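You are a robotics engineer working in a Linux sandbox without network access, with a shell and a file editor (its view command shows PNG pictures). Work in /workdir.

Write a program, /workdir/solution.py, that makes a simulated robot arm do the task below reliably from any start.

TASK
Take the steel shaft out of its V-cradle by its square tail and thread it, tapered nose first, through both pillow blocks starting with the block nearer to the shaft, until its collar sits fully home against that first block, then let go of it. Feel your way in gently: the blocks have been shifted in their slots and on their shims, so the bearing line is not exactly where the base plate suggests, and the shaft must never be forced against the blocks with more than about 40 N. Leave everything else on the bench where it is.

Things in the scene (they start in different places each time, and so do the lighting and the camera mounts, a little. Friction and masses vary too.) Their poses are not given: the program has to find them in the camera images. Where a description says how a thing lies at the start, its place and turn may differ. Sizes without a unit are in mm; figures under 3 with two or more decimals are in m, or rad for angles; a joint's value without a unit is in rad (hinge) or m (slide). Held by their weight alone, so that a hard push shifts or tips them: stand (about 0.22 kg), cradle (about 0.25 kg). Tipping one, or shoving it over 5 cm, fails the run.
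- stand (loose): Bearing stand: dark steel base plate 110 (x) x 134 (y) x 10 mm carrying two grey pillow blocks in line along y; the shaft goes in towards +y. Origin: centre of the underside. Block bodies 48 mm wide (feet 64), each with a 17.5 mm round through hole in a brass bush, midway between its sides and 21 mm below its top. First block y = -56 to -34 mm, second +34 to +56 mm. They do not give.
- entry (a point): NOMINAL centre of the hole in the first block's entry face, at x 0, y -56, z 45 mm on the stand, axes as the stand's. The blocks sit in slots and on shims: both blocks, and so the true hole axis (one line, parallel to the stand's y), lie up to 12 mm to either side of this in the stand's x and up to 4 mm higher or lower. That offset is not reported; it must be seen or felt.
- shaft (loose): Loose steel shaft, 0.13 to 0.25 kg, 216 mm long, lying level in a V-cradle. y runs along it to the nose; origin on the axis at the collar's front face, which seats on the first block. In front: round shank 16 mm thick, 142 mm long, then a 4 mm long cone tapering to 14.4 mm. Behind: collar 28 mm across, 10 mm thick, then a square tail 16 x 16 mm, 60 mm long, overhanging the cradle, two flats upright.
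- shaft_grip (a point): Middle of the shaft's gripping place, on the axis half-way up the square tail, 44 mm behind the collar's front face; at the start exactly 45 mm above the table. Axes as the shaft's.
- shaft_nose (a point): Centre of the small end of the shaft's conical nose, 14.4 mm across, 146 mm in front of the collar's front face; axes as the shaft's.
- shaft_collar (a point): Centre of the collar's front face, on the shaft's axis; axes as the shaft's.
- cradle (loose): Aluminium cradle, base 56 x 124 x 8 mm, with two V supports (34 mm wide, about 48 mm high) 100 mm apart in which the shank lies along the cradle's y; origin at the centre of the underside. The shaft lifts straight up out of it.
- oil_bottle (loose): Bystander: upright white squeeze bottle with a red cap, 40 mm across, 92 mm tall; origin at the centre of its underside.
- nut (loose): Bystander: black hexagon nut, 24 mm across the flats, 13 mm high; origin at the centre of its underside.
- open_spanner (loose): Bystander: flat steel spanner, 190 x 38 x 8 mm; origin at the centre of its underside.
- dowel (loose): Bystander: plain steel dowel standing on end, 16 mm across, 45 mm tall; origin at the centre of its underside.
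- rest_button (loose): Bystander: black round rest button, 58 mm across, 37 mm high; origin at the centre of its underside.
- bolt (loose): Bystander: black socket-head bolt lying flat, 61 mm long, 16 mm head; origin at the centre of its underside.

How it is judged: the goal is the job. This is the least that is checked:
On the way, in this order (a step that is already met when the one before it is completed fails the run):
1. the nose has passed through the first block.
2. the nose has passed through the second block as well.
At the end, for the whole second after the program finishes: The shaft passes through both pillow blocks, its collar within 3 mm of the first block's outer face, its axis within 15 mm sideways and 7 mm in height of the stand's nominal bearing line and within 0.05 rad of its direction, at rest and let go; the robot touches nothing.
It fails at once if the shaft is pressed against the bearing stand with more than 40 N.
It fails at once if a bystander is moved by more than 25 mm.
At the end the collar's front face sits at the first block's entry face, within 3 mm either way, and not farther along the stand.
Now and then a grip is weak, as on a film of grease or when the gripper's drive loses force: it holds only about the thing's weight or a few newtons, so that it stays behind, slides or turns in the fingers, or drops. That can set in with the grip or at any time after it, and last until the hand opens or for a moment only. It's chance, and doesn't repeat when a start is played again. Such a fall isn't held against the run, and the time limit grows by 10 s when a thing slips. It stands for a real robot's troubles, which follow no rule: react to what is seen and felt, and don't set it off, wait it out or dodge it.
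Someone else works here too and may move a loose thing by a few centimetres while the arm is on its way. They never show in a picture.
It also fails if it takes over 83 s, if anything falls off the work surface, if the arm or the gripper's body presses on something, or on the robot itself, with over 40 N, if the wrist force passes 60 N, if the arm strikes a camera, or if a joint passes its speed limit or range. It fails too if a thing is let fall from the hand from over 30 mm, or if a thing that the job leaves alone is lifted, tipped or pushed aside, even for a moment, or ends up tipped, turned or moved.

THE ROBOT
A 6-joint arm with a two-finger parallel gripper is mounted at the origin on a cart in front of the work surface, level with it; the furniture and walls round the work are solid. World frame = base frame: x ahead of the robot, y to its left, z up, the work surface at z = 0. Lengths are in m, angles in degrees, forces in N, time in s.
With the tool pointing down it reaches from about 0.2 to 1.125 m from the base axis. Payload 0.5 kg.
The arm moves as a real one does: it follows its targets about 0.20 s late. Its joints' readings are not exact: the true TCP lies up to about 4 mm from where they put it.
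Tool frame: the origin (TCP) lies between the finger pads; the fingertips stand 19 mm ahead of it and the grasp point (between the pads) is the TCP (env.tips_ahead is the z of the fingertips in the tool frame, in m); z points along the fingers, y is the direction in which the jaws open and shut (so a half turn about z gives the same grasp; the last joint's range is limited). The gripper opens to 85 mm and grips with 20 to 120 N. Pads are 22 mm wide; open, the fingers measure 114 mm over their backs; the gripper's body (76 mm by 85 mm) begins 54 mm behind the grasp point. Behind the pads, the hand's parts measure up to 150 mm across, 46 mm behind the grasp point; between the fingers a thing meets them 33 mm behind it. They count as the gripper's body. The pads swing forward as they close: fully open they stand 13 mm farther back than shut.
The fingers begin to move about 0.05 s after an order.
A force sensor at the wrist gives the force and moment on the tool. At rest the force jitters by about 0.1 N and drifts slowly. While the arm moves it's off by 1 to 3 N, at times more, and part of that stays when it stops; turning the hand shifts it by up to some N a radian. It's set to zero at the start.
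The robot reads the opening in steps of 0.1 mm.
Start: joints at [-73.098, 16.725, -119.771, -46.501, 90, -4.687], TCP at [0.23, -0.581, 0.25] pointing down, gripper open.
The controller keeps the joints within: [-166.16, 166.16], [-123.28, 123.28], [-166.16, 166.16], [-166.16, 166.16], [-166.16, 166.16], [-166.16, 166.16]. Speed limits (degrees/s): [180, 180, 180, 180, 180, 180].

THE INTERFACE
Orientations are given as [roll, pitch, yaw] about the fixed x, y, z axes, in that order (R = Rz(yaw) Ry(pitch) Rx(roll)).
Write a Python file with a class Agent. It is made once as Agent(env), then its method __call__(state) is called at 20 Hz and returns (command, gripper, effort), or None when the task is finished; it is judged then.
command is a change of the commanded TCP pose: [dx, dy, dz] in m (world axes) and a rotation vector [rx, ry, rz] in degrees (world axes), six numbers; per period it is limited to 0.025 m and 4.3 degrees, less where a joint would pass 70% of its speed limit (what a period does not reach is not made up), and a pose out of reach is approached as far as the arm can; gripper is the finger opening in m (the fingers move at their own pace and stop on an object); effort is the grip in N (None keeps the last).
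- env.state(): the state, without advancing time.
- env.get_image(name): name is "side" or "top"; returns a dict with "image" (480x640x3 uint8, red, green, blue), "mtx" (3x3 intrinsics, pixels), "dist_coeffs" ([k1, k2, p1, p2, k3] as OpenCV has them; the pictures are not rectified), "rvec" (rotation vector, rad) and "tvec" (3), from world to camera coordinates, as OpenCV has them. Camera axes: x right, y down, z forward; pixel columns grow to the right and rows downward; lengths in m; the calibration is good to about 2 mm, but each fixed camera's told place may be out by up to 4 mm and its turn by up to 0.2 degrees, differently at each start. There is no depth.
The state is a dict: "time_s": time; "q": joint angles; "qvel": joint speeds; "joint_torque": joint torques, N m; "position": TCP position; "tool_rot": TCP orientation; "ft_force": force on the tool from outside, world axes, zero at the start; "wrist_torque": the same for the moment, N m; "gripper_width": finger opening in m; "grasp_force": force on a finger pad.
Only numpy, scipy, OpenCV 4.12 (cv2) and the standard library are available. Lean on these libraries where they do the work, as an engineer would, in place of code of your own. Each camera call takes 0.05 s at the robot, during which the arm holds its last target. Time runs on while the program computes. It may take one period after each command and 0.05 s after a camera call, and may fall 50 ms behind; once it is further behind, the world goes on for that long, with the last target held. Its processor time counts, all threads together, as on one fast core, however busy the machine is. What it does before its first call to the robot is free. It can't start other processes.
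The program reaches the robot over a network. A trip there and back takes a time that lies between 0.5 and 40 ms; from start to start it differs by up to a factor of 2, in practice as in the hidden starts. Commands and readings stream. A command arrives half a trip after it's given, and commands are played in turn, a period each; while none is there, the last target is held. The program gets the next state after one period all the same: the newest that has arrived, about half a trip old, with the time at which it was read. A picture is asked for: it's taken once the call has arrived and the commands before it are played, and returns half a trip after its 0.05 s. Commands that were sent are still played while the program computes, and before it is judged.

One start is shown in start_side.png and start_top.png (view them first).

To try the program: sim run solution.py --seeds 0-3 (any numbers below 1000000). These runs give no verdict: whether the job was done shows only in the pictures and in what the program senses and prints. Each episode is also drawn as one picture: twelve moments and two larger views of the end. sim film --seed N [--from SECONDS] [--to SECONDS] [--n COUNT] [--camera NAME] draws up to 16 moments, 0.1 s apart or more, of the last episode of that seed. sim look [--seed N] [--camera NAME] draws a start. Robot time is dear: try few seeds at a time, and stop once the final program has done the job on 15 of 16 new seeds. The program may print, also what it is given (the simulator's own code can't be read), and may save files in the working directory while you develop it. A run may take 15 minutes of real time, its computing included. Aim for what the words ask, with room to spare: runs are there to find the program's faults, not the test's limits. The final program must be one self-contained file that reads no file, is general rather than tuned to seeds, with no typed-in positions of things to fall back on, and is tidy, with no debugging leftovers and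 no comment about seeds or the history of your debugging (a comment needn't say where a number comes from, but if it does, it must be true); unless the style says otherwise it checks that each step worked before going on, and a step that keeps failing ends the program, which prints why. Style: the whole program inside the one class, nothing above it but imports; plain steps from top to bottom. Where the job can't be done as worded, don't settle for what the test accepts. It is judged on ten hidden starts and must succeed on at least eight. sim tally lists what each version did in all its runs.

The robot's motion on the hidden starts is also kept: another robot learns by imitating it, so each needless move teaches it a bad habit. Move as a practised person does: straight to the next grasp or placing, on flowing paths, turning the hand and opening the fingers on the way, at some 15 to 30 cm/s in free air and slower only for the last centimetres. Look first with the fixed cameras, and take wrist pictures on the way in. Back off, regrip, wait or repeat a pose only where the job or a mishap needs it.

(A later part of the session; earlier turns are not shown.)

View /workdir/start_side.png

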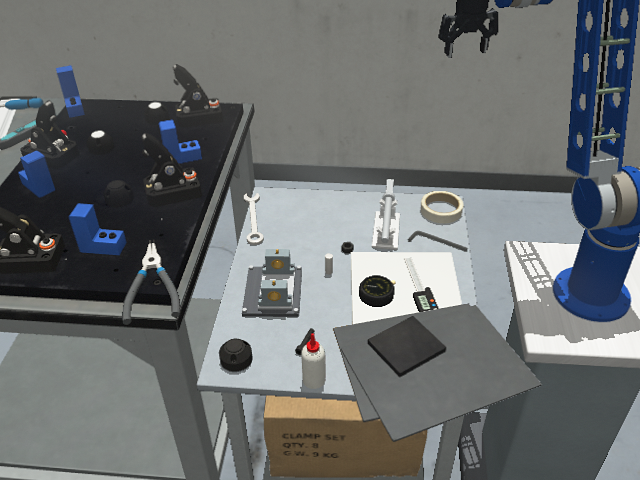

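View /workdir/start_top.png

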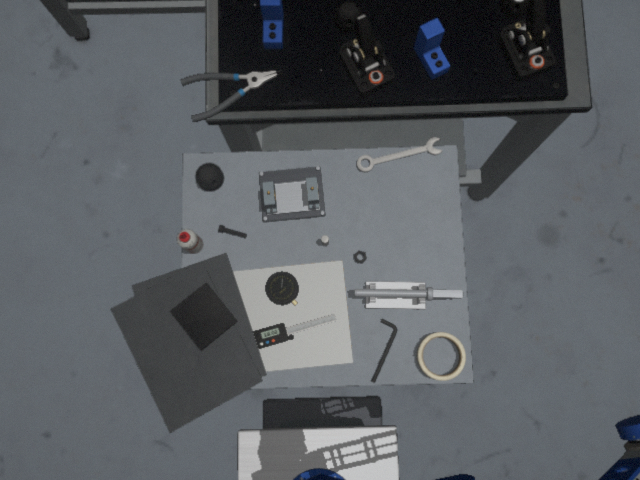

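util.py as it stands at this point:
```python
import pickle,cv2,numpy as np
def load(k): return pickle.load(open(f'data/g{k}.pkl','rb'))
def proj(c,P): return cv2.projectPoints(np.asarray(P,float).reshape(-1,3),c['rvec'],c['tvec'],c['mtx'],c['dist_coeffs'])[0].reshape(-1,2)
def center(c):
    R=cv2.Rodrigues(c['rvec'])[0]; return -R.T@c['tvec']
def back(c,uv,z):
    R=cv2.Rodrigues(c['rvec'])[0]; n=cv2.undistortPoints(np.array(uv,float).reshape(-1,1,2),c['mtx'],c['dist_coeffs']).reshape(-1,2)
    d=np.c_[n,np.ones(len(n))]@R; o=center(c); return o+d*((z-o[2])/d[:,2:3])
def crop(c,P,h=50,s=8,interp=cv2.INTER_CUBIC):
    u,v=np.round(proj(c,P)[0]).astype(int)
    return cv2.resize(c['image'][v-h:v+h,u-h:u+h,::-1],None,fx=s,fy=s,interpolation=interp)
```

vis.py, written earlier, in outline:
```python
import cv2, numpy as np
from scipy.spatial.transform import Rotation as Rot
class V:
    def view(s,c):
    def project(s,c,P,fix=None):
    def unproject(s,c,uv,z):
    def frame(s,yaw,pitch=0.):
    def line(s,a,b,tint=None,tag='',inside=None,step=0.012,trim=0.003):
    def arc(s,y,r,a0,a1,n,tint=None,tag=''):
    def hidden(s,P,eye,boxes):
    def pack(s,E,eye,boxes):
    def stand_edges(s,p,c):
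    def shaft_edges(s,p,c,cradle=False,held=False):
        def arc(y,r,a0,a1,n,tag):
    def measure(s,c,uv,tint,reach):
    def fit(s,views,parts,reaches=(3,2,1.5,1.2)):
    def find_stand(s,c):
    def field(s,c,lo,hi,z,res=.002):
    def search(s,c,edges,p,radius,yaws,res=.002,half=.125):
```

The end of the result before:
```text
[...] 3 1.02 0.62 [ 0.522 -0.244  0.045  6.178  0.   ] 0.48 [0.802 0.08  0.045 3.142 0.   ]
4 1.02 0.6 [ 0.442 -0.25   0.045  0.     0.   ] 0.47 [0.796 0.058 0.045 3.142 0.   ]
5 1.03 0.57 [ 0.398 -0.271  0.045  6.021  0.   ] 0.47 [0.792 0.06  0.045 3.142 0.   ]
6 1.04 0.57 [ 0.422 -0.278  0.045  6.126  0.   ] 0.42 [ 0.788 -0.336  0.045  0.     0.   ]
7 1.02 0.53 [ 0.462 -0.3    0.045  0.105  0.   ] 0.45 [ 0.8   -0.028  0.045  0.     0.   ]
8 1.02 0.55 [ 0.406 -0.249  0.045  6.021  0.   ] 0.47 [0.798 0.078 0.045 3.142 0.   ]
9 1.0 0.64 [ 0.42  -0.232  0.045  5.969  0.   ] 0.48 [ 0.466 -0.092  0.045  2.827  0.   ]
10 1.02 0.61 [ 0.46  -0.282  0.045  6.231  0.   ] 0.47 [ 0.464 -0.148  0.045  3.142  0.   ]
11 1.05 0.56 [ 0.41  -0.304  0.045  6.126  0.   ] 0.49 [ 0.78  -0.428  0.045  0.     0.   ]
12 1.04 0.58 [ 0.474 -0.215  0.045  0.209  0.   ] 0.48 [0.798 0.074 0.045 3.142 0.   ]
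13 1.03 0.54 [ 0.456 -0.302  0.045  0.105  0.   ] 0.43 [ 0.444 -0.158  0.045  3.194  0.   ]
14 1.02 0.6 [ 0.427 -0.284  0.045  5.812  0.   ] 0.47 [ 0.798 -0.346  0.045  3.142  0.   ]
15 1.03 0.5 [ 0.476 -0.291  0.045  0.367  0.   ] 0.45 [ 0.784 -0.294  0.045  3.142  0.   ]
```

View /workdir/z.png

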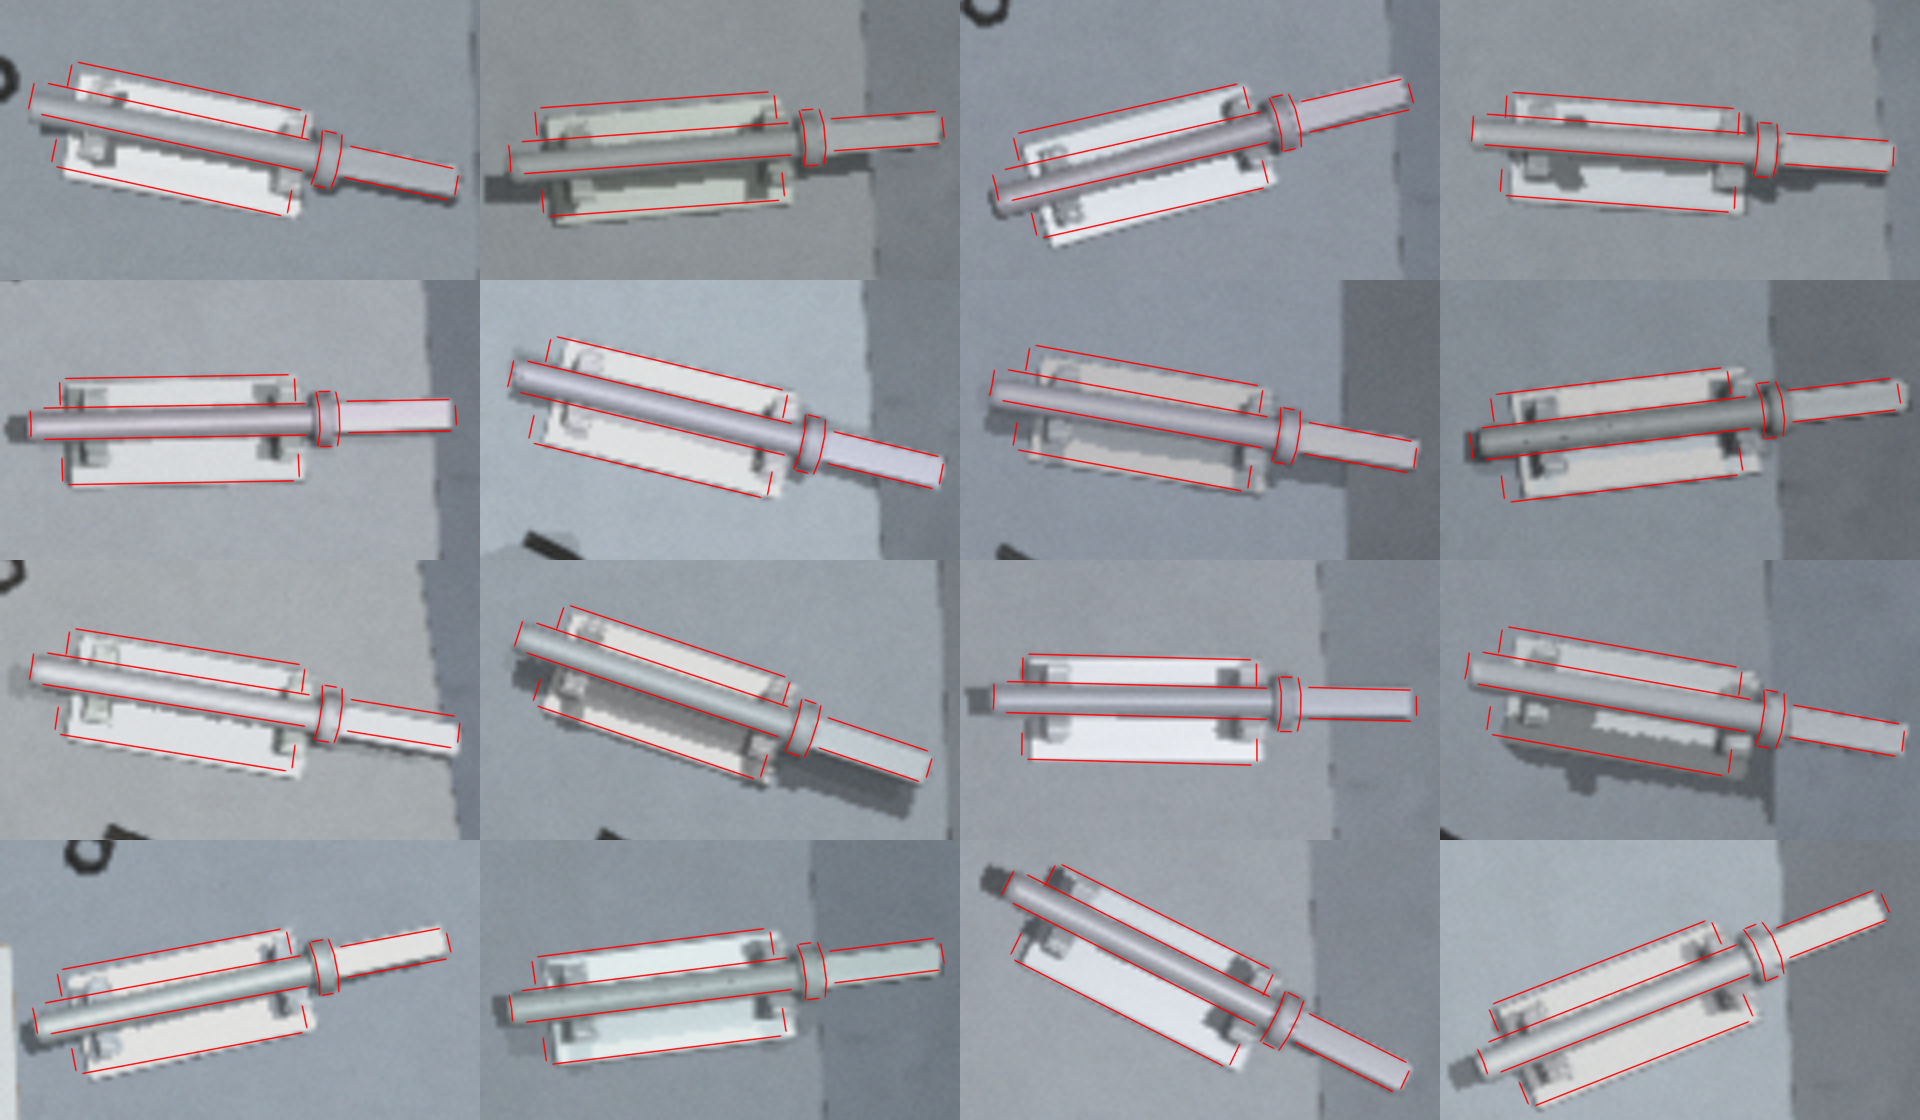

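```bash
cd /workdir; sed -i 's/CY=0.066/CY=0.062/' vis.py; cat > t3.py <<'E'
from util import *
from vis import *
import time,collections,os
cv2.setNumThreads(1); np.set_printoptions(suppress=True,linewidth=200,precision=2)
s=V(); ims=[[],[],[]]; R=collections.defaultdict(list)
E=lambda p,c:s.shaft_edges(p,c,True)
if not os.path.exists('coarse.npy'):
    np.save('coarse.npy',[s.search(s.view(load(k)['top']),E,np.array([.45,-.25,.045,0,0]),np.array([.1,.1]),np.radians(np.arange(-40,40,2)))[0][1] for k in range(16)])
C=np.load('coarse.npy')
for k in range(16):
    d=load(k); top,side=s.view(d['top']),s.view(d['side']); t=time.process_time()
    p=s.find_stand(side); sg=np.array([.02,.02,.003,.1,.01])
    # plate offset by scanning
    best=[]
    for dx in np.arange(-.012,.0121,.004):
        q=p.copy(); q[4]=dx; pl,tint,tag=s.stand_edges(q,side); best.append((s.measure(side,s.project(side,pl(q)),tint,1.5)[2].sum(),dx))
    p[4]=max(best)[1]
    p=s.fit([side],[(s.stand_edges,p,sg)])[0][:5]
    # top camera shift
    best=[]; pl,tint,tag=s.stand_edges(p,top); uv=s.project(top,pl(p))
    for a in np.arange(-6,7,1.5):
        for b in np.arange(-6,7,1.5): best.append((s.measure(top,uv+[a,b],tint,1.)[2].sum(),a,b))
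    _,a,b=max(best); top['fix'][3:5]=np.array([-b,a])/650
    x,r,w,tags,cov=s.fit([top,side],[(s.stand_edges,p,sg)])
    top['fix'],side['fix']=x[5:11],x[11:]
    q=C[k].copy(); q[:3]=s.unproject(top,s.project(top,q[:3],np.zeros(6))*2-s.project(top,q[:3]),.045)[0]
    x,r,w,tags,cov=s.fit([top,side],[(s.stand_edges,x[:5],sg),(E,q,np.array([.01,.01,.0001,.1,.001]))])
    top['fix'],side['fix']=x[10:16],x[16:]
    print(k,round(time.process_time()-t,2),a,b,x[:10]*[1e3,1e3,1e3,57.3,1e3,1e3,1e3,1e3,57.3,57.3],np.sqrt(np.diag(cov))[2]*1e3,x[10:]*1e3)
    D=collections.defaultdict(list)
    for ri,wi,g in zip(r,w,tags):
        if wi>.2: D[g].append(ri)
    for g in D: R[g].append(np.median(D[g]))
    ims[0].append(draw(s,top,[(s.stand_edges,x[:5])],x[:3],42,5)); ims[1].append(draw(s,side,[(s.stand_edges,x[:5])],x[:3]-[0,0,.015],42,5)); ims[2].append(draw(s,side,[(E,x[5:10])],x[5:8]+[0,.04,0],42,5))
for g in sorted(R): print(g[0],g[1],len(R[g]),np.round([np.mean(R[g]),np.std(R[g])],2),np.array(R[g]))
for j in range(3): cv2.imwrite(f'z{j}.png',np.vstack([np.hstack(ims[j][i*4:i*4+4]) for i in range(4)]))
E
OMP_NUM_THREADS=1 python3 t3.py
```

View /workdir/z1.png

```text
0 0.09 3.0 -1.5 [ 656.74   97.23   47.71  -11.1    -7.41  462.09 -229.75   44.99   -9.96   -0.  ] 0.4408669043664129 [-1.17 -0.08 -0.01  0.57  0.09 -0.11  1.12  0.28  2.82 -3.1   1.02  0.07]
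1 0.1 -1.5 1.5 [ 647.47   97.2    45.69   10.19    4.27  430.62 -271.13   45.      4.1     0.  ] 0.5195565876092327 [ 0.36 -0.5   1.03 -0.21 -0.57 -0.75 -0.33  0.5  -1.98  0.76 -0.03  0.92]
2 0.1 1.5 0.0 [ 632.93   88.43   44.45    1.9     9.43  459.83 -250.18   45.     15.25   -0.  ] 0.4329741632813421 [-0.1   0.39  1.59 -0.51  0.86 -1.63  0.05 -0.48 -1.16  0.73  1.07  1.1 ]
3 0.09 3.0 0.0 [ 663.09   40.84   46.03   -9.38   -2.34  522.72 -243.95   44.99   -5.45   -0.  ] 0.440775671680367 [ 0.25 -0.22  0.43 -0.87 -0.09  0.1  -0.38  0.37  3.01 -2.97 -0.29 -0.08]
4 0.1 -1.5 1.5 [ 613.92    2.92   44.14   -4.9    10.46  443.16 -249.79   45.      1.07    0.  ] 0.4096670495789111 [ 0.35 -0.87  1.19 -0.53 -0.23 -0.34 -0.36  0.93  1.18 -0.49  0.04  0.04]
5 0.1 -1.5 3.0 [ 647.98   16.11   43.66   -9.68   -3.12  401.45 -275.13   44.99  -14.96   -0.  ] 0.44955339502786495 [ 1.17 -1.17  1.56 -1.24 -0.4   0.15 -1.22  1.32  2.41 -1.37 -1.38  0.09]
6 0.1 1.5 0.0 [ 651.9    10.25   46.09   -2.86  -11.93  421.44 -278.     44.99   -7.59   -0.  ] 0.45331522009803626 [ 0.18  0.45 -0.16 -0.22  0.24 -2.2  -0.14 -0.43 -0.28 -1.39  0.95  2.06]
7 0.1 0.0 0.0 [ 604.37   63.85   48.15   -6.23    4.92  462.22 -305.13   45.      5.95    0.  ] 0.4243861110716609 [-0.19 -0.4   0.37 -0.39  0.04 -0.46  0.17  0.37  0.76 -0.27  0.86 -0.25]
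8 0.1 -1.5 0.0 [ 661.57   66.26   43.9     6.57   -9.16  402.09 -251.62   44.99  -15.66    0.  ] 0.4414508982419987 [-0.21 -1.11  0.03  0.22 -1.   -0.37  0.23  1.12 -2.39  1.17  0.02  0.86]
9 0.1 4.5 -1.5 [ 635.6    45.9    47.89    6.41   -5.32  417.22 -231.22   44.99  -17.81    0.  ] 0.444601867237668 [-0.62  0.41 -1.63  0.76  0.35  0.29  0.68 -0.18  2.46 -2.93 -0.03  0.15]
10 0.1 0.0 0.0 [ 618.08   73.15   42.95   -8.03   -0.63  461.64 -279.83   45.     -1.91    0.  ] 0.445990705403543 [-0.15  0.4   2.37  0.13  0.41  0.3   0.09 -0.37  2.2  -1.24 -0.14 -0.33]
11 0.1 -1.5 6.0 [ 644.87   84.58   48.42  -10.8     8.63  416.3  -309.25   44.99   -7.8    -0.  ] 0.461827899768118 [ 3.   -0.77  1.84 -3.86 -0.66 -1.17 -3.    0.92  0.87 -0.52 -1.34  0.47]
12 0.1 0.0 0.0 [ 601.24  105.25   43.06   -7.36    3.17  473.67 -216.89   45.     14.4    -0.  ] 0.4408180873125172 [-0.03 -1.05  0.46  0.4  -0.43  1.72  0.01  1.13  2.13 -0.23 -1.19 -1.24]
13 0.11 -1.5 -1.5 [ 636.07  116.46   48.89   -5.49   10.3   452.36 -302.71   45.      6.27    0.  ] 0.44416130802074344 [-1.01 -0.69  0.13  0.55 -0.31  0.01  0.99  0.7   0.85 -0.08  1.52 -0.89]
14 0.1 0.0 3.0 [ 619.06   -4.97   45.93    8.37   -3.12  429.28 -288.23   44.99  -26.11    0.  ] 0.4311547566994826 [ 1.07 -1.21 -0.39 -1.22 -1.19 -0.78 -1.03  1.31 -0.08 -0.59 -0.86  1.36]
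15 0.09 0.0 0.0 [ 600.83   52.02   41.66  -10.4    -2.46  472.   -291.47   45.     21.4     0.  ] 0.4910428130520491 [-0.42 -0.97  0.9   0.46 -0.61 -0.61  0.48  0.93  1.88 -0.72  0.72  0.61]
0 btop_x-1 16 [-0.06  0.15] [ 0.17 -0.14 -0.26  0.05 -0.28 -0.16 -0.04  0.   -0.16  0.16 -0.19  0.19 -0.19  0.05  0.03 -0.17]
0 btop_x1 16 [-0.12  0.15] [-0.28 -0.   -0.18 -0.33 -0.1  -0.02  0.05 -0.16  0.07 -0.34  0.02 -0.38  0.05 -0.23 -0.08  0.01]
0 btop_y-1 16 [0.07 0.06] [ 0.11 -0.05  0.11  0.15  0.04  0.16 -0.    0.06  0.04  0.06  0.07  0.06  0.04  0.07 -0.03  0.17]
0 btop_y1 16 [-0.02  0.11] [-0.13 -0.01 -0.06  0.04 -0.18 -0.04 -0.11 -0.1  -0.13  0.01  0.21 -0.01  0.22 -0.1  -0.03  0.12]
0 col_back 16 [0.05 0.16] [-0.37  0.14  0.13  0.01  0.08  0.2   0.26 -0.05  0.17 -0.13  0.25 -0.08  0.13 -0.09  0.01  0.06]
0 col_front 16 [0.08 0.33] [-0.02  0.13 -0.1   0.15 -0.07  0.01 -0.05  0.02 -0.02 -0.02  0.03  1.31  0.08  0.12 -0.22 -0.13]
0 collar-1 15 [-0.11  0.53] [ 0.54  0.78 -0.35  1.16 -0.47 -0.47 -0.49  0.23 -0.42 -0.87 -0.36 -0.23 -0.4  -0.3  -0.06]
0 collar1 16 [-0.09  0.29] [-0.07 -0.01 -0.12 -0.29  0.09  0.06 -0.44  0.02 -0.27 -0.22 -0.28  0.86 -0.41 -0.   -0.15 -0.18]
0 crx-1 16 [0.33 0.18] [0.08 0.15 0.57 0.15 0.4  0.35 0.19 0.67 0.11 0.14 0.33 0.47 0.44 0.53 0.41 0.27]
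0 crx1 16 [0.58 0.19] [0.67 0.89 0.44 0.73 0.58 0.61 0.76 0.35 0.7  0.72 0.81 0.2  0.3  0.4  0.5  0.7 ]
0 cryFalse 16 [-0.25  0.29] [ 0.03 -0.17 -0.62 -0.14 -0.14 -0.1  -0.58 -0.07 -0.03  0.06 -0.17 -0.45 -0.16 -0.87  0.1  -0.78]
0 cryTrue 16 [0.99 0.22] [0.77 1.15 1.22 0.92 1.07 1.07 1.35 1.02 0.82 0.81 0.87 0.66 0.93 1.07 0.69 1.47]
0 end 16 [0.54 0.39] [ 0.42  0.92  0.24 -0.22  0.39  0.76  0.47  0.39  0.31  0.66  0.39  1.59  0.97  0.68  0.33  0.34]
0 nose_up 15 [-0.09  0.3 ] [ 0.4  -0.65 -0.14  0.27 -0.03  0.19  0.16 -0.1   0.06  0.08 -0.6  -0.28 -0.45 -0.14 -0.11]
0 plate_x-1_0 16 [0.04 0.06] [ 0.09  0.07 -0.02  0.07  0.11  0.11 -0.04 -0.    0.09 -0.05  0.01  0.09  0.02 -0.04  0.1   0.02]
0 plate_x1_0.01 16 [0.03 0.07] [ 0.06  0.05  0.01  0.04  0.06  0.06 -0.06 -0.03  0.17 -0.09  0.06  0.06 -0.05 -0.1   0.12  0.06]
0 plate_y-1_0 13 [-0.19  0.23] [-0.9  -0.13 -0.26 -0.01 -0.23 -0.17 -0.3  -0.15 -0.04 -0.01 -0.02 -0.1  -0.08]
0 plate_y-1_0.01 3 [-0.18  0.05] [-0.22 -0.21 -0.12]
0 plate_y1_0.01 11 [-0.11  0.09] [-0.01 -0.2  -0.01  0.04 -0.12 -0.19 -0.08 -0.11 -0.12 -0.28 -0.1 ]
0 shank-1 16 [-0.21  0.51] [ 0.65  0.7  -0.34  0.8  -0.2  -0.33 -0.74 -0.21 -0.74 -0.73 -0.94  0.02 -0.55 -0.14 -0.26 -0.41]
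0 shank1 16 [-0.18  0.15] [ 0.06  0.05 -0.27  0.01 -0.3  -0.19 -0.07 -0.37 -0.15 -0.05 -0.04 -0.45 -0.3  -0.32 -0.29 -0.26]
0 shim-1 16 [0.03 0.13] [-0.08  0.06  0.12  0.01  0.07  0.21 -0.04  0.14  0.08 -0.11  0.11 -0.21  0.19 -0.19 -0.01  0.17]
0 shim1 16 [0.12 0.11] [ 0.24  0.06  0.17  0.13  0.01  0.12  0.13  0.35  0.03  0.3  -0.03  0.18 -0.01  0.23  0.05  0.  ]
0 tail-1 16 [0.12 0.15] [-0.01  0.05  0.22 -0.08  0.04  0.05  0.46  0.27  0.14  0.06 -0.03  0.42  0.13  0.08 -0.02  0.19]
0 tail1 16 [0.6  0.16] [0.56 0.67 0.73 0.48 0.65 0.66 0.35 0.69 0.49 0.63 0.96 0.31 0.52 0.65 0.84 0.45]
1 btop_x-1 16 [0.04 0.21] [ 0.1  -0.14  0.3   0.04  0.28  0.    0.22  0.27 -0.51 -0.29 -0.07  0.07 -0.05  0.25  0.14 -0.  ]
1 btop_x1 16 [0.   0.12] [-0.1  -0.12 -0.    0.05 -0.01  0.19 -0.11 -0.14  0.02  0.04  0.12 -0.1   0.07 -0.18  0.19  0.15]
1 btop_y-1 16 [0.03 0.04] [ 0.02  0.01  0.03 -0.02  0.13  0.04  0.    0.    0.09  0.08  0.04 -0.04  0.01  0.01  0.09  0.02]
1 btop_y1 16 [-0.    0.03] [-0.    0.04 -0.01  0.01 -0.02 -0.02  0.04 -0.02  0.02  0.08  0.   -0.07 -0.02 -0.02  0.01 -0.03]
1 bvert-1 15 [-0.25  0.26] [ 0.02 -0.13 -0.36  0.04 -0.27  0.03  0.07 -0.65 -0.63 -0.42  0.01 -0.56 -0.62 -0.02 -0.3 ]
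1 bvert1 16 [-0.1   0.12] [-0.17 -0.05 -0.03 -0.2   0.03 -0.17 -0.25 -0.25 -0.01 -0.25 -0.19 -0.06  0.16 -0.21 -0.03  0.01]
1 col_back 16 [0.25 0.27] [ 0.19  0.23  0.63 -0.1   0.58  0.29  0.51  0.06  0.67  0.36  0.02 -0.29  0.54  0.17  0.15 -0.01]
1 col_front 16 [0.2  0.12] [ 0.02  0.13  0.09  0.39  0.19  0.18  0.33  0.22  0.21  0.28  0.25  0.31 -0.05  0.29  0.11  0.29]
1 collar-1 16 [0.07 0.46] [ 0.58 -0.13 -0.68 -0.2   0.37  0.77 -0.05 -0.19  0.72 -0.76  0.63 -0.35  0.19  0.01  0.38 -0.12]
1 collar1 16 [0.06 0.54] [ 0.17 -0.64  1.01  0.38 -0.08  0.33 -0.24  0.45 -0.07  0.27  0.09 -0.    1.07 -0.8  -0.1  -0.97]
1 crx-1 16 [0.22 0.15] [ 0.03  0.4   0.42  0.22  0.28  0.29 -0.04  0.46  0.05  0.27  0.17  0.09  0.22  0.4   0.08  0.15]
1 crx1 16 [0.24 0.36] [ 0.28  0.52  0.2   0.49  0.53  0.21  0.74  0.22  0.31  0.22  0.51  0.13  0.17  0.24 -0.98  0.14]
1 cryFalse 16 [-0.31  0.28] [-0.06 -0.5  -0.39  0.17 -0.1  -0.68 -0.47 -0.29 -0.66 -0.06 -0.37  0.04 -0.55 -0.26  0.   -0.79]
1 cryTrue 16 [-0.05  0.58] [-0.15 -0.11  0.56 -1.33  0.23  0.31  0.11  0.1   0.01 -0.    0.36 -1.51  0.39  0.32 -0.59  0.45]
1 end 16 [0.12 0.25] [ 0.1   0.17  0.21  0.36  0.03  0.13  0.1  -0.23  0.06  0.18  0.42 -0.56  0.32 -0.13  0.44  0.3 ]
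1 nose_lo 16 [-0.05  0.59] [ 0.45  0.17 -0.86  0.05  0.47 -1.02  0.49  0.27  0.34 -1.21  0.33  0.14 -0.92  0.44  0.44 -0.34]
1 nose_up 16 [-0.08  0.13] [ 0.07  0.06  0.01 -0.34 -0.04 -0.11 -0.21  0.   -0.01  0.01 -0.06 -0.16  0.02 -0.01 -0.1  -0.37]
1 plate_x-1_0 14 [-0.    0.18] [-0.04  0.01  0.07  0.09  0.05  0.01  0.06 -0.14 -0.61  0.1   0.12  0.04  0.08  0.14]
1 plate_x-1_0.01 2 [-0.15  0.01] [-0.14 -0.16]
1 plate_x1_0.01 16 [0.08 0.2 ] [ 0.52 -0.08 -0.02  0.25  0.07  0.29 -0.    0.11 -0.21 -0.11  0.14  0.36  0.08  0.12 -0.3   0.14]
1 plate_y-1_0.01 5 [0.45 0.14] [0.57 0.42 0.25 0.36 0.63]
1 plate_y1_0 16 [0.02 0.08] [ 0.1  -0.24  0.01  0.05  0.01  0.03  0.09  0.09  0.06  0.03 -0.04  0.05 -0.03  0.05  0.06 -0.01]
1 ring 16 [-0.17  0.04] [-0.15 -0.12 -0.12 -0.24 -0.18 -0.19 -0.13 -0.24 -0.17 -0.14 -0.13 -0.2  -0.21 -0.19 -0.15 -0.13]
1 shank-1 16 [0.22 0.37] [ 0.79  0.43  0.11  0.12  0.27 -0.26  0.72  0.37  1.07 -0.17  0.25 -0.06 -0.15  0.24 -0.27  0.12]
1 shank1 16 [0.25 0.42] [-0.07  0.66  0.93  0.03  1.   -0.06  0.33  0.68  0.35 -0.12 -0.38 -0.16 -0.18  0.66  0.41 -0.02]
1 shim-1 16 [-0.07  0.32] [-0.74  0.38  0.05 -0.27  0.09  0.07 -0.08 -0.21 -0.05  0.23  0.2  -0.75  0.12 -0.41  0.1   0.2 ]
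1 shim1 14 [0.24 0.36] [ 0.95  0.01  0.14  0.42  0.11  0.57 -0.12  0.22 -0.23  0.82 -0.17  0.56  0.16 -0.12]
1 tail-1 16 [0.13 0.16] [ 0.22  0.05  0.07  0.27 -0.19  0.18  0.04  0.    0.02  0.38  0.23  0.36  0.35 -0.02  0.11 -0.01]
1 tail1 16 [0.07 0.11] [ 0.08 -0.01  0.21  0.02 -0.02 -0.01  0.01  0.04 -0.09  0.25  0.16  0.08  0.   -0.04  0.32  0.05]
```

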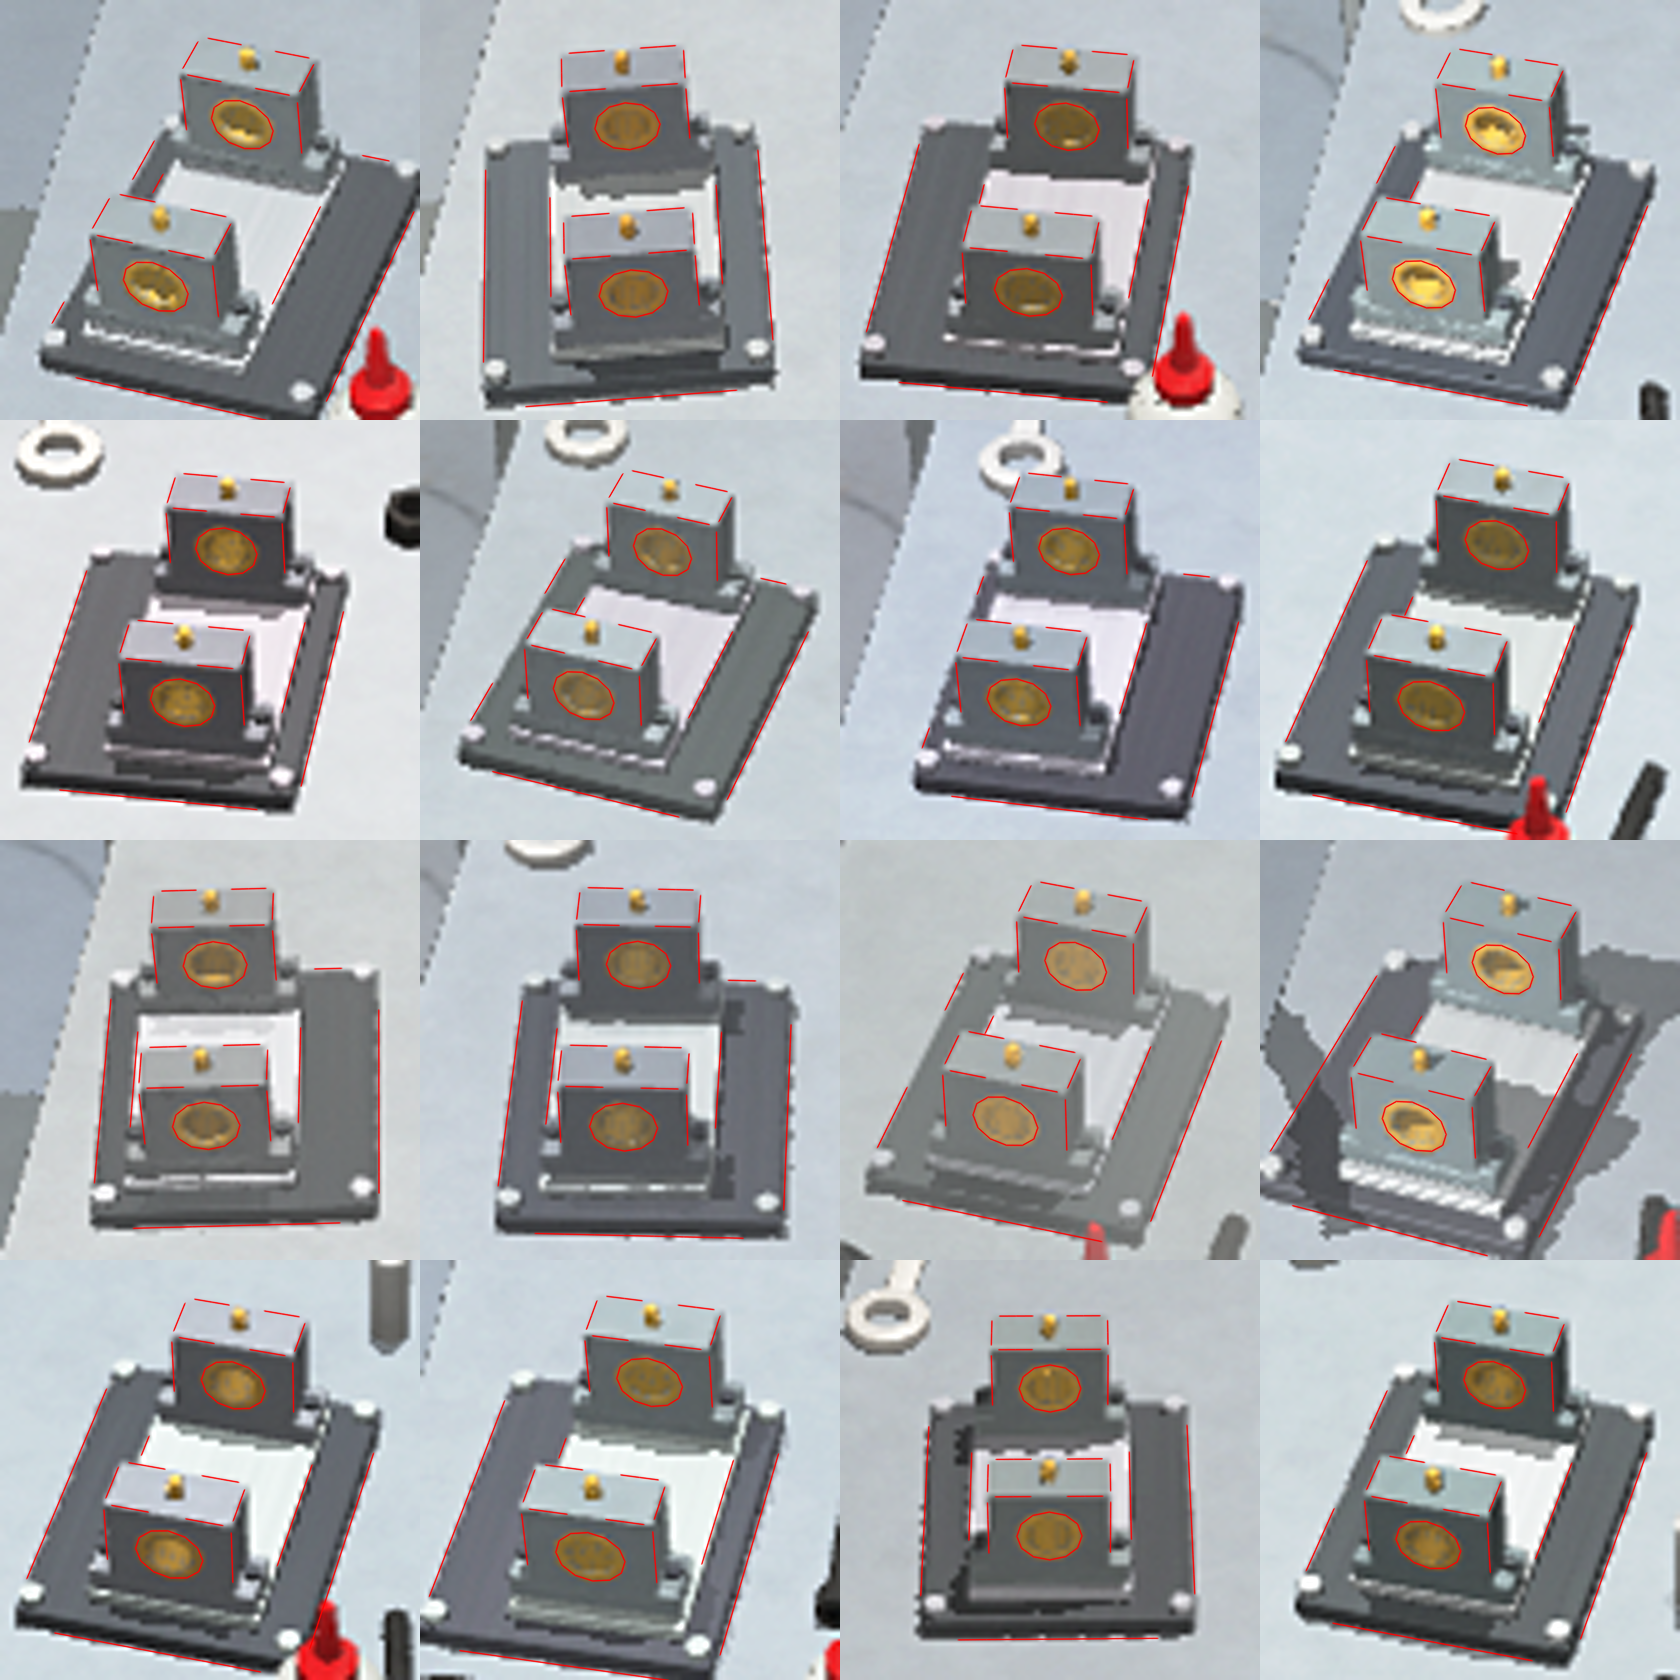

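```bash
cd /workdir; sed -i 's/CY=0.062/CY=0.0605/; s/RING=0.0125/RING=0.0128/' vis.py; mkdir -p logs; cat > exp_body.py <<'E'
import pickle,time,os
class Agent(V):
    def __init__(s,env):
        s.env=env; s.job=s.run(); s.log=[]; s.pics=[]; s.pos=None; s.notes={}; s.phase='start'
    def __call__(s,st):
        s.st=st; s.p=st['position']; s.R=Rot.from_euler('xyz',st['tool_rot'],degrees=True)
        if s.pos is None:
            s.pos=s.p.copy(); s.rot=s.R; s.goal=s.pos.copy(); s.grot=s.rot; s.v=np.zeros(3); s.w=np.zeros(3); s.vmax=.25; s.open=.085; s.eff=100
        try: next(s.job)
        except StopIteration:
            name=f'logs/e_{time.time_ns()%10**12}.pkl'; pickle.dump((s.log,s.pics,s.notes),open(name,'wb')); print(name); return None
        d=s.goal-s.pos; n=np.linalg.norm(d)+1e-12; v=d/n*min(s.vmax,np.sqrt(2*.5*n),n/.1)
        dv=v-s.v; s.v=s.v+dv*min(1,.04/(np.linalg.norm(dv)+1e-12)); s.pos=s.pos+s.v*.05
        r=(s.grot*s.rot.inv()).as_rotvec(); a=np.linalg.norm(r)+1e-12; w=r/a*min(.7,np.sqrt(2*1.5*a),a/.1)
        dw=w-s.w; s.w=s.w+dw*min(1,.12/(np.linalg.norm(dw)+1e-12)); s.rot=Rot.from_rotvec(s.w*.05)*s.rot
        s.log.append((s.phase,st,s.pos.copy(),s.rot.as_rotvec(),s.open))
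        return np.r_[s.v*.05,np.degrees(s.w*.05)],s.open,s.eff
    def go(s,p,rot=None,v=.25,near=.0001):
        s.goal=np.array(p,float); s.vmax=v
        if rot is not None: s.grot=rot
        while np.linalg.norm(s.goal-s.pos)>near: yield
    def wait(s,t):
        for _ in range(round(t/.05)): yield
    def snap(s,tag):
        c=[s.env.get_image(n) for n in ('top','side')]; s.pics.append((tag,c,s.env.state())); return [s.view(a) for a in c]
    def run(s):
        top,side=s.snap('start'); E=lambda p,c:s.shaft_edges(p,c,True)
        q=s.search(top,E,np.array([.45,-.25,.045,0,0]),np.array([.1,.1]),np.radians(np.arange(-40,40,3)))[0][1]
        p=s.find_stand(side); sg=np.array([.02,.02,.003,.1,.01]); best=[]
        for dx in np.arange(-.012,.0121,.004):
            u=p.copy(); u[4]=dx; pl,tint,tag=s.stand_edges(u,side); best.append((s.measure(side,s.project(side,pl(u)),tint,1.5)[2].sum(),dx))
        p[4]=max(best)[1]; p=s.fit([side],[(s.stand_edges,p,sg)])[0][:5]
        best=[]; pl,tint,tag=s.stand_edges(p,top); uv=s.project(top,pl(p))
        for a in np.arange(-6,7,1.5):
            for b in np.arange(-6,7,1.5): best.append((s.measure(top,uv+[a,b],tint,1.)[2].sum(),a,b))
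        _,a,b=max(best); top['fix'][3:5]=np.array([-b,a])/650
        x=s.fit([top,side],[(s.stand_edges,p,sg)])[0]; top['fix'],side['fix']=x[5:11],x[11:]
        q[:3]=s.unproject(top,s.project(top,q[:3],np.zeros(6))*2-s.project(top,q[:3]),.045)[0]
        x=s.fit([top,side],[(s.stand_edges,x[:5],sg),(E,q,np.array([.01,.01,.0001,.1,.001]))])[0]
        s.notes['x']=x; p,q=x[:5],x[5:10]; print(x[:10])
        tool=lambda yaw:Rot.from_euler('xyz',[np.pi,0,yaw-np.pi/2])
        up=np.array([0,0,1.]); g=q[:3]-.040*s.frame(q[3])[:,1]; s.open=.05
        s.phase='reach'; yield from s.go(g+.06*up,tool(q[3]),near=.01); yield from s.wait(.5); s.snap('hover')
        yield from s.go(g,v=.12); yield from s.wait(.5); s.snap('down')
        s.phase='close'
        for w in np.arange(.05,0,-.002): s.open=w; yield
        s.open=0; yield from s.wait(.6); s.snap('closed'); g=s.p.copy(); R0=s.R
        hand=R0.inv().apply(q[:3]-g); s.notes['grasp']=s.st
        s.phase='lift'; yield from s.go(s.pos+.045*up,v=.12); yield from s.wait(.8); s.snap('lifted')
        ax=s.frame(p[3])[:,1]; entry=p[:3]-.056*ax; rot=Rot.from_euler('z',p[3]-q[3])*s.rot
        t=entry-(.146+.04)*ax-rot.apply(hand)+(s.pos-s.p)
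        s.phase='carry'; yield from s.go(t+.04*up-.01*ax,rot,near=.02); yield from s.go(t,v=.12); s.phase='hover'; yield from s.wait(1); top,side=s.snap('pre')
        top['fix'],side['fix']=x[10:16],x[16:]
        q2=np.r_[s.p+s.R.apply(hand),p[3],0]; H=lambda p,c:s.shaft_edges(p,c,held=True)
        y=s.fit([top,side],[(s.stand_edges,p,sg),(H,q2,np.array([.01,.01,.001,.01,.005]))],(4,3,2,1.5,1.2))[0]; print(q2,y[:10]); s.notes['y']=y
        nose=y[5:8]+.146*s.frame(*y[8:10])[:,1]; entry=y[:3]-.056*s.frame(y[3])[:,1]
        s.phase='in1'; t=s.pos+entry-nose
        yield from s.go(t-.02*ax,v=.05); yield from s.wait(.6); s.snap('pre2')
        yield from s.go(t-.006*ax,v=.05); yield from s.wait(.6); s.snap('pre3')
        s.phase='in2'; yield from s.go(t+.010*ax,v=.01); yield from s.wait(.6); s.snap('in')
        sx=s.frame(p[3])[:,0]; c=s.pos.copy()
        for nm,d in (('down',-up),('up',up),('x+',sx),('x-',-sx)):
            s.phase=nm; yield from s.go(c+.002*d,v=.002); yield from s.wait(.4); s.phase='back'; yield from s.go(c,v=.01); yield from s.wait(.4)
        s.snap('probed')
        s.phase='in3'; yield from s.go(t+.08*ax,v=.04); yield from s.wait(.6); s.snap('mid')
        s.phase='in4'; yield from s.go(t+.1*ax,v=.015); yield from s.go(t+.135*ax,v=.04); s.snap('late')
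        s.phase='seat'; yield from s.go(t+.150*ax,v=.01); yield from s.wait(.6); s.snap('seated')
        s.phase='open'; s.open=.05; yield from s.wait(.7); yield from s.go(s.pos+.08*up); yield from s.wait(.4); s.snap('end')
E
cat vis.py exp_body.py > exp.py; sim run exp.py --seeds 0
```

```text
seed 0: ran (34.74 s, 0.21 s of it while the program computed)
  peaks (forces smoothed over 0.04 s; joint_speed as a share of its limit): {'wrist_N': 7.73, 'joint_speed': 0.33}
  printed:
    [ 6.56772188e-01  9.71975233e-02  4.77765957e-02 -1.93860965e-01
     -7.41699937e-03  4.62144174e-01 -2.29570872e-01  4.49863854e-02
     -1.73590605e-01  2.55361475e-05]
    [ 0.61023577 -0.14024616  0.0477467  -0.19386097  0.        ] [ 0.65769087  0.09742445  0.04759712 -0.19494927 -0.00746878  0.61228937
     -0.14014368  0.04666313 -0.18182953 -0.00271891]
    logs/e_1622651834.pkl
seed 0 drawn, picture: /workdir/pics/film_17_0.png
1 run
```

View /workdir/pics/film_17_0.png

```bash
cd /workdir; python3 -c "import matplotlib" ; cat > plot.py <<'E'
import sys,pickle,numpy as np,cv2
from scipy.spatial.transform import Rotation as Rot
def plot(t,rows,marks,name,W=1800,H=190):
    ims=[]
    for title,Y in rows:
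        Y=np.asarray(Y).reshape(len(t),-1); im=np.full((H,W,3),255,np.uint8); lo,hi=Y.min(),Y.max(); hi+=1e-9
        X=(t-t[0])/(t[-1]-t[0])*(W-70)+60
        st=10**np.floor(np.log10((hi-lo)/2.5)); st*=2 if (hi-lo)/st>8 else 1; st*=2.5 if (hi-lo)/st>8 else 1
        for g in np.arange(np.ceil(lo/st),hi/st)*st:
            y=int(H-8-(g-lo)/(hi-lo)*(H-16)); cv2.line(im,(60,y),(W,y),(220,)*3); cv2.putText(im,f'{g:.3g}',(2,y+4),0,.4,(0,0,0))
        for j,(tm,nm) in enumerate(marks):
            x=int(np.interp(tm,t,X)); cv2.line(im,(x,0),(x,H),(200,200,200))
            if not ims: cv2.putText(im,f'{nm} {tm:.1f}',(x+2,30+12*(j%4)),0,.4,(0,0,0))
        for j in range(Y.shape[1]): cv2.polylines(im,[np.c_[X,H-8-(Y[:,j]-lo)/(hi-lo)*(H-16)].astype(np.int32)],False,[(0,0,255),(0,150,0),(255,0,0),(0,0,0)][j],1,cv2.LINE_AA)
        cv2.putText(im,title,(65,12),0,.5,(0,0,0)); im[-1]=0; ims.append(im)
    cv2.imwrite(name,np.vstack(ims))
if __name__=='__main__':
    log=pickle.load(open(sys.argv[1],'rb'))[0]
    if len(sys.argv)>2: log=[l for l in log if float(sys.argv[2])<=l[1]['time_s']<=float(sys.argv[3])]
    g=lambda k:np.array([l[1][k] for l in log]); t=g('time_s'); c=np.array([l[2] for l in log])
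    marks=[(t[i],log[i][0]) for i in range(len(log)) if i==0 or log[i][0]!=log[i-1][0]]
    dr=(Rot.from_euler('xyz',g('tool_rot'),degrees=True)*Rot.from_rotvec([l[3] for l in log]).inv()).as_rotvec()
    plot(t,[('vel',np.gradient(g('position'),t,axis=0)),('F',g('ft_force')),('M',g('wrist_torque')),('pos-cmd mm',np.clip((g('position')-c)*1e3,-3,3)),('rot-cmd deg',np.clip(np.degrees(dr),-.5,.5)),('width, force',np.c_[g('gripper_width')*1e3,g('grasp_force')])],marks,'p.png')
E
python3 plot.py logs/e_1622651834.pkl
```

View /workdir/p.png

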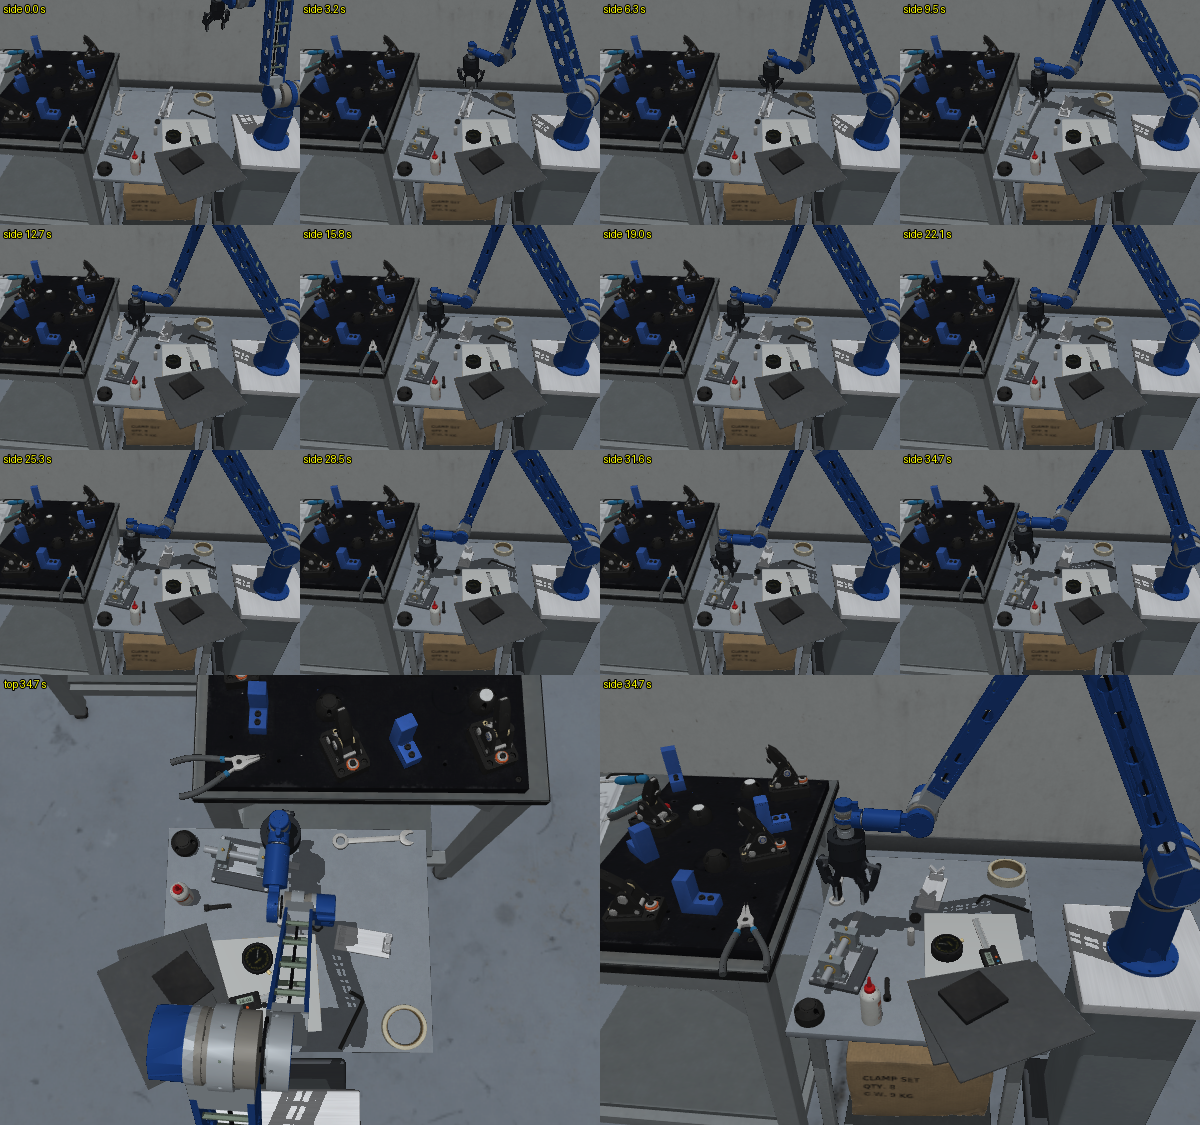

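```text
Traceback (most recent call last):
  File "<string>", line 1, in <module>
    import matplotlib
ModuleNotFoundError: No module named 'matplotlib'
```

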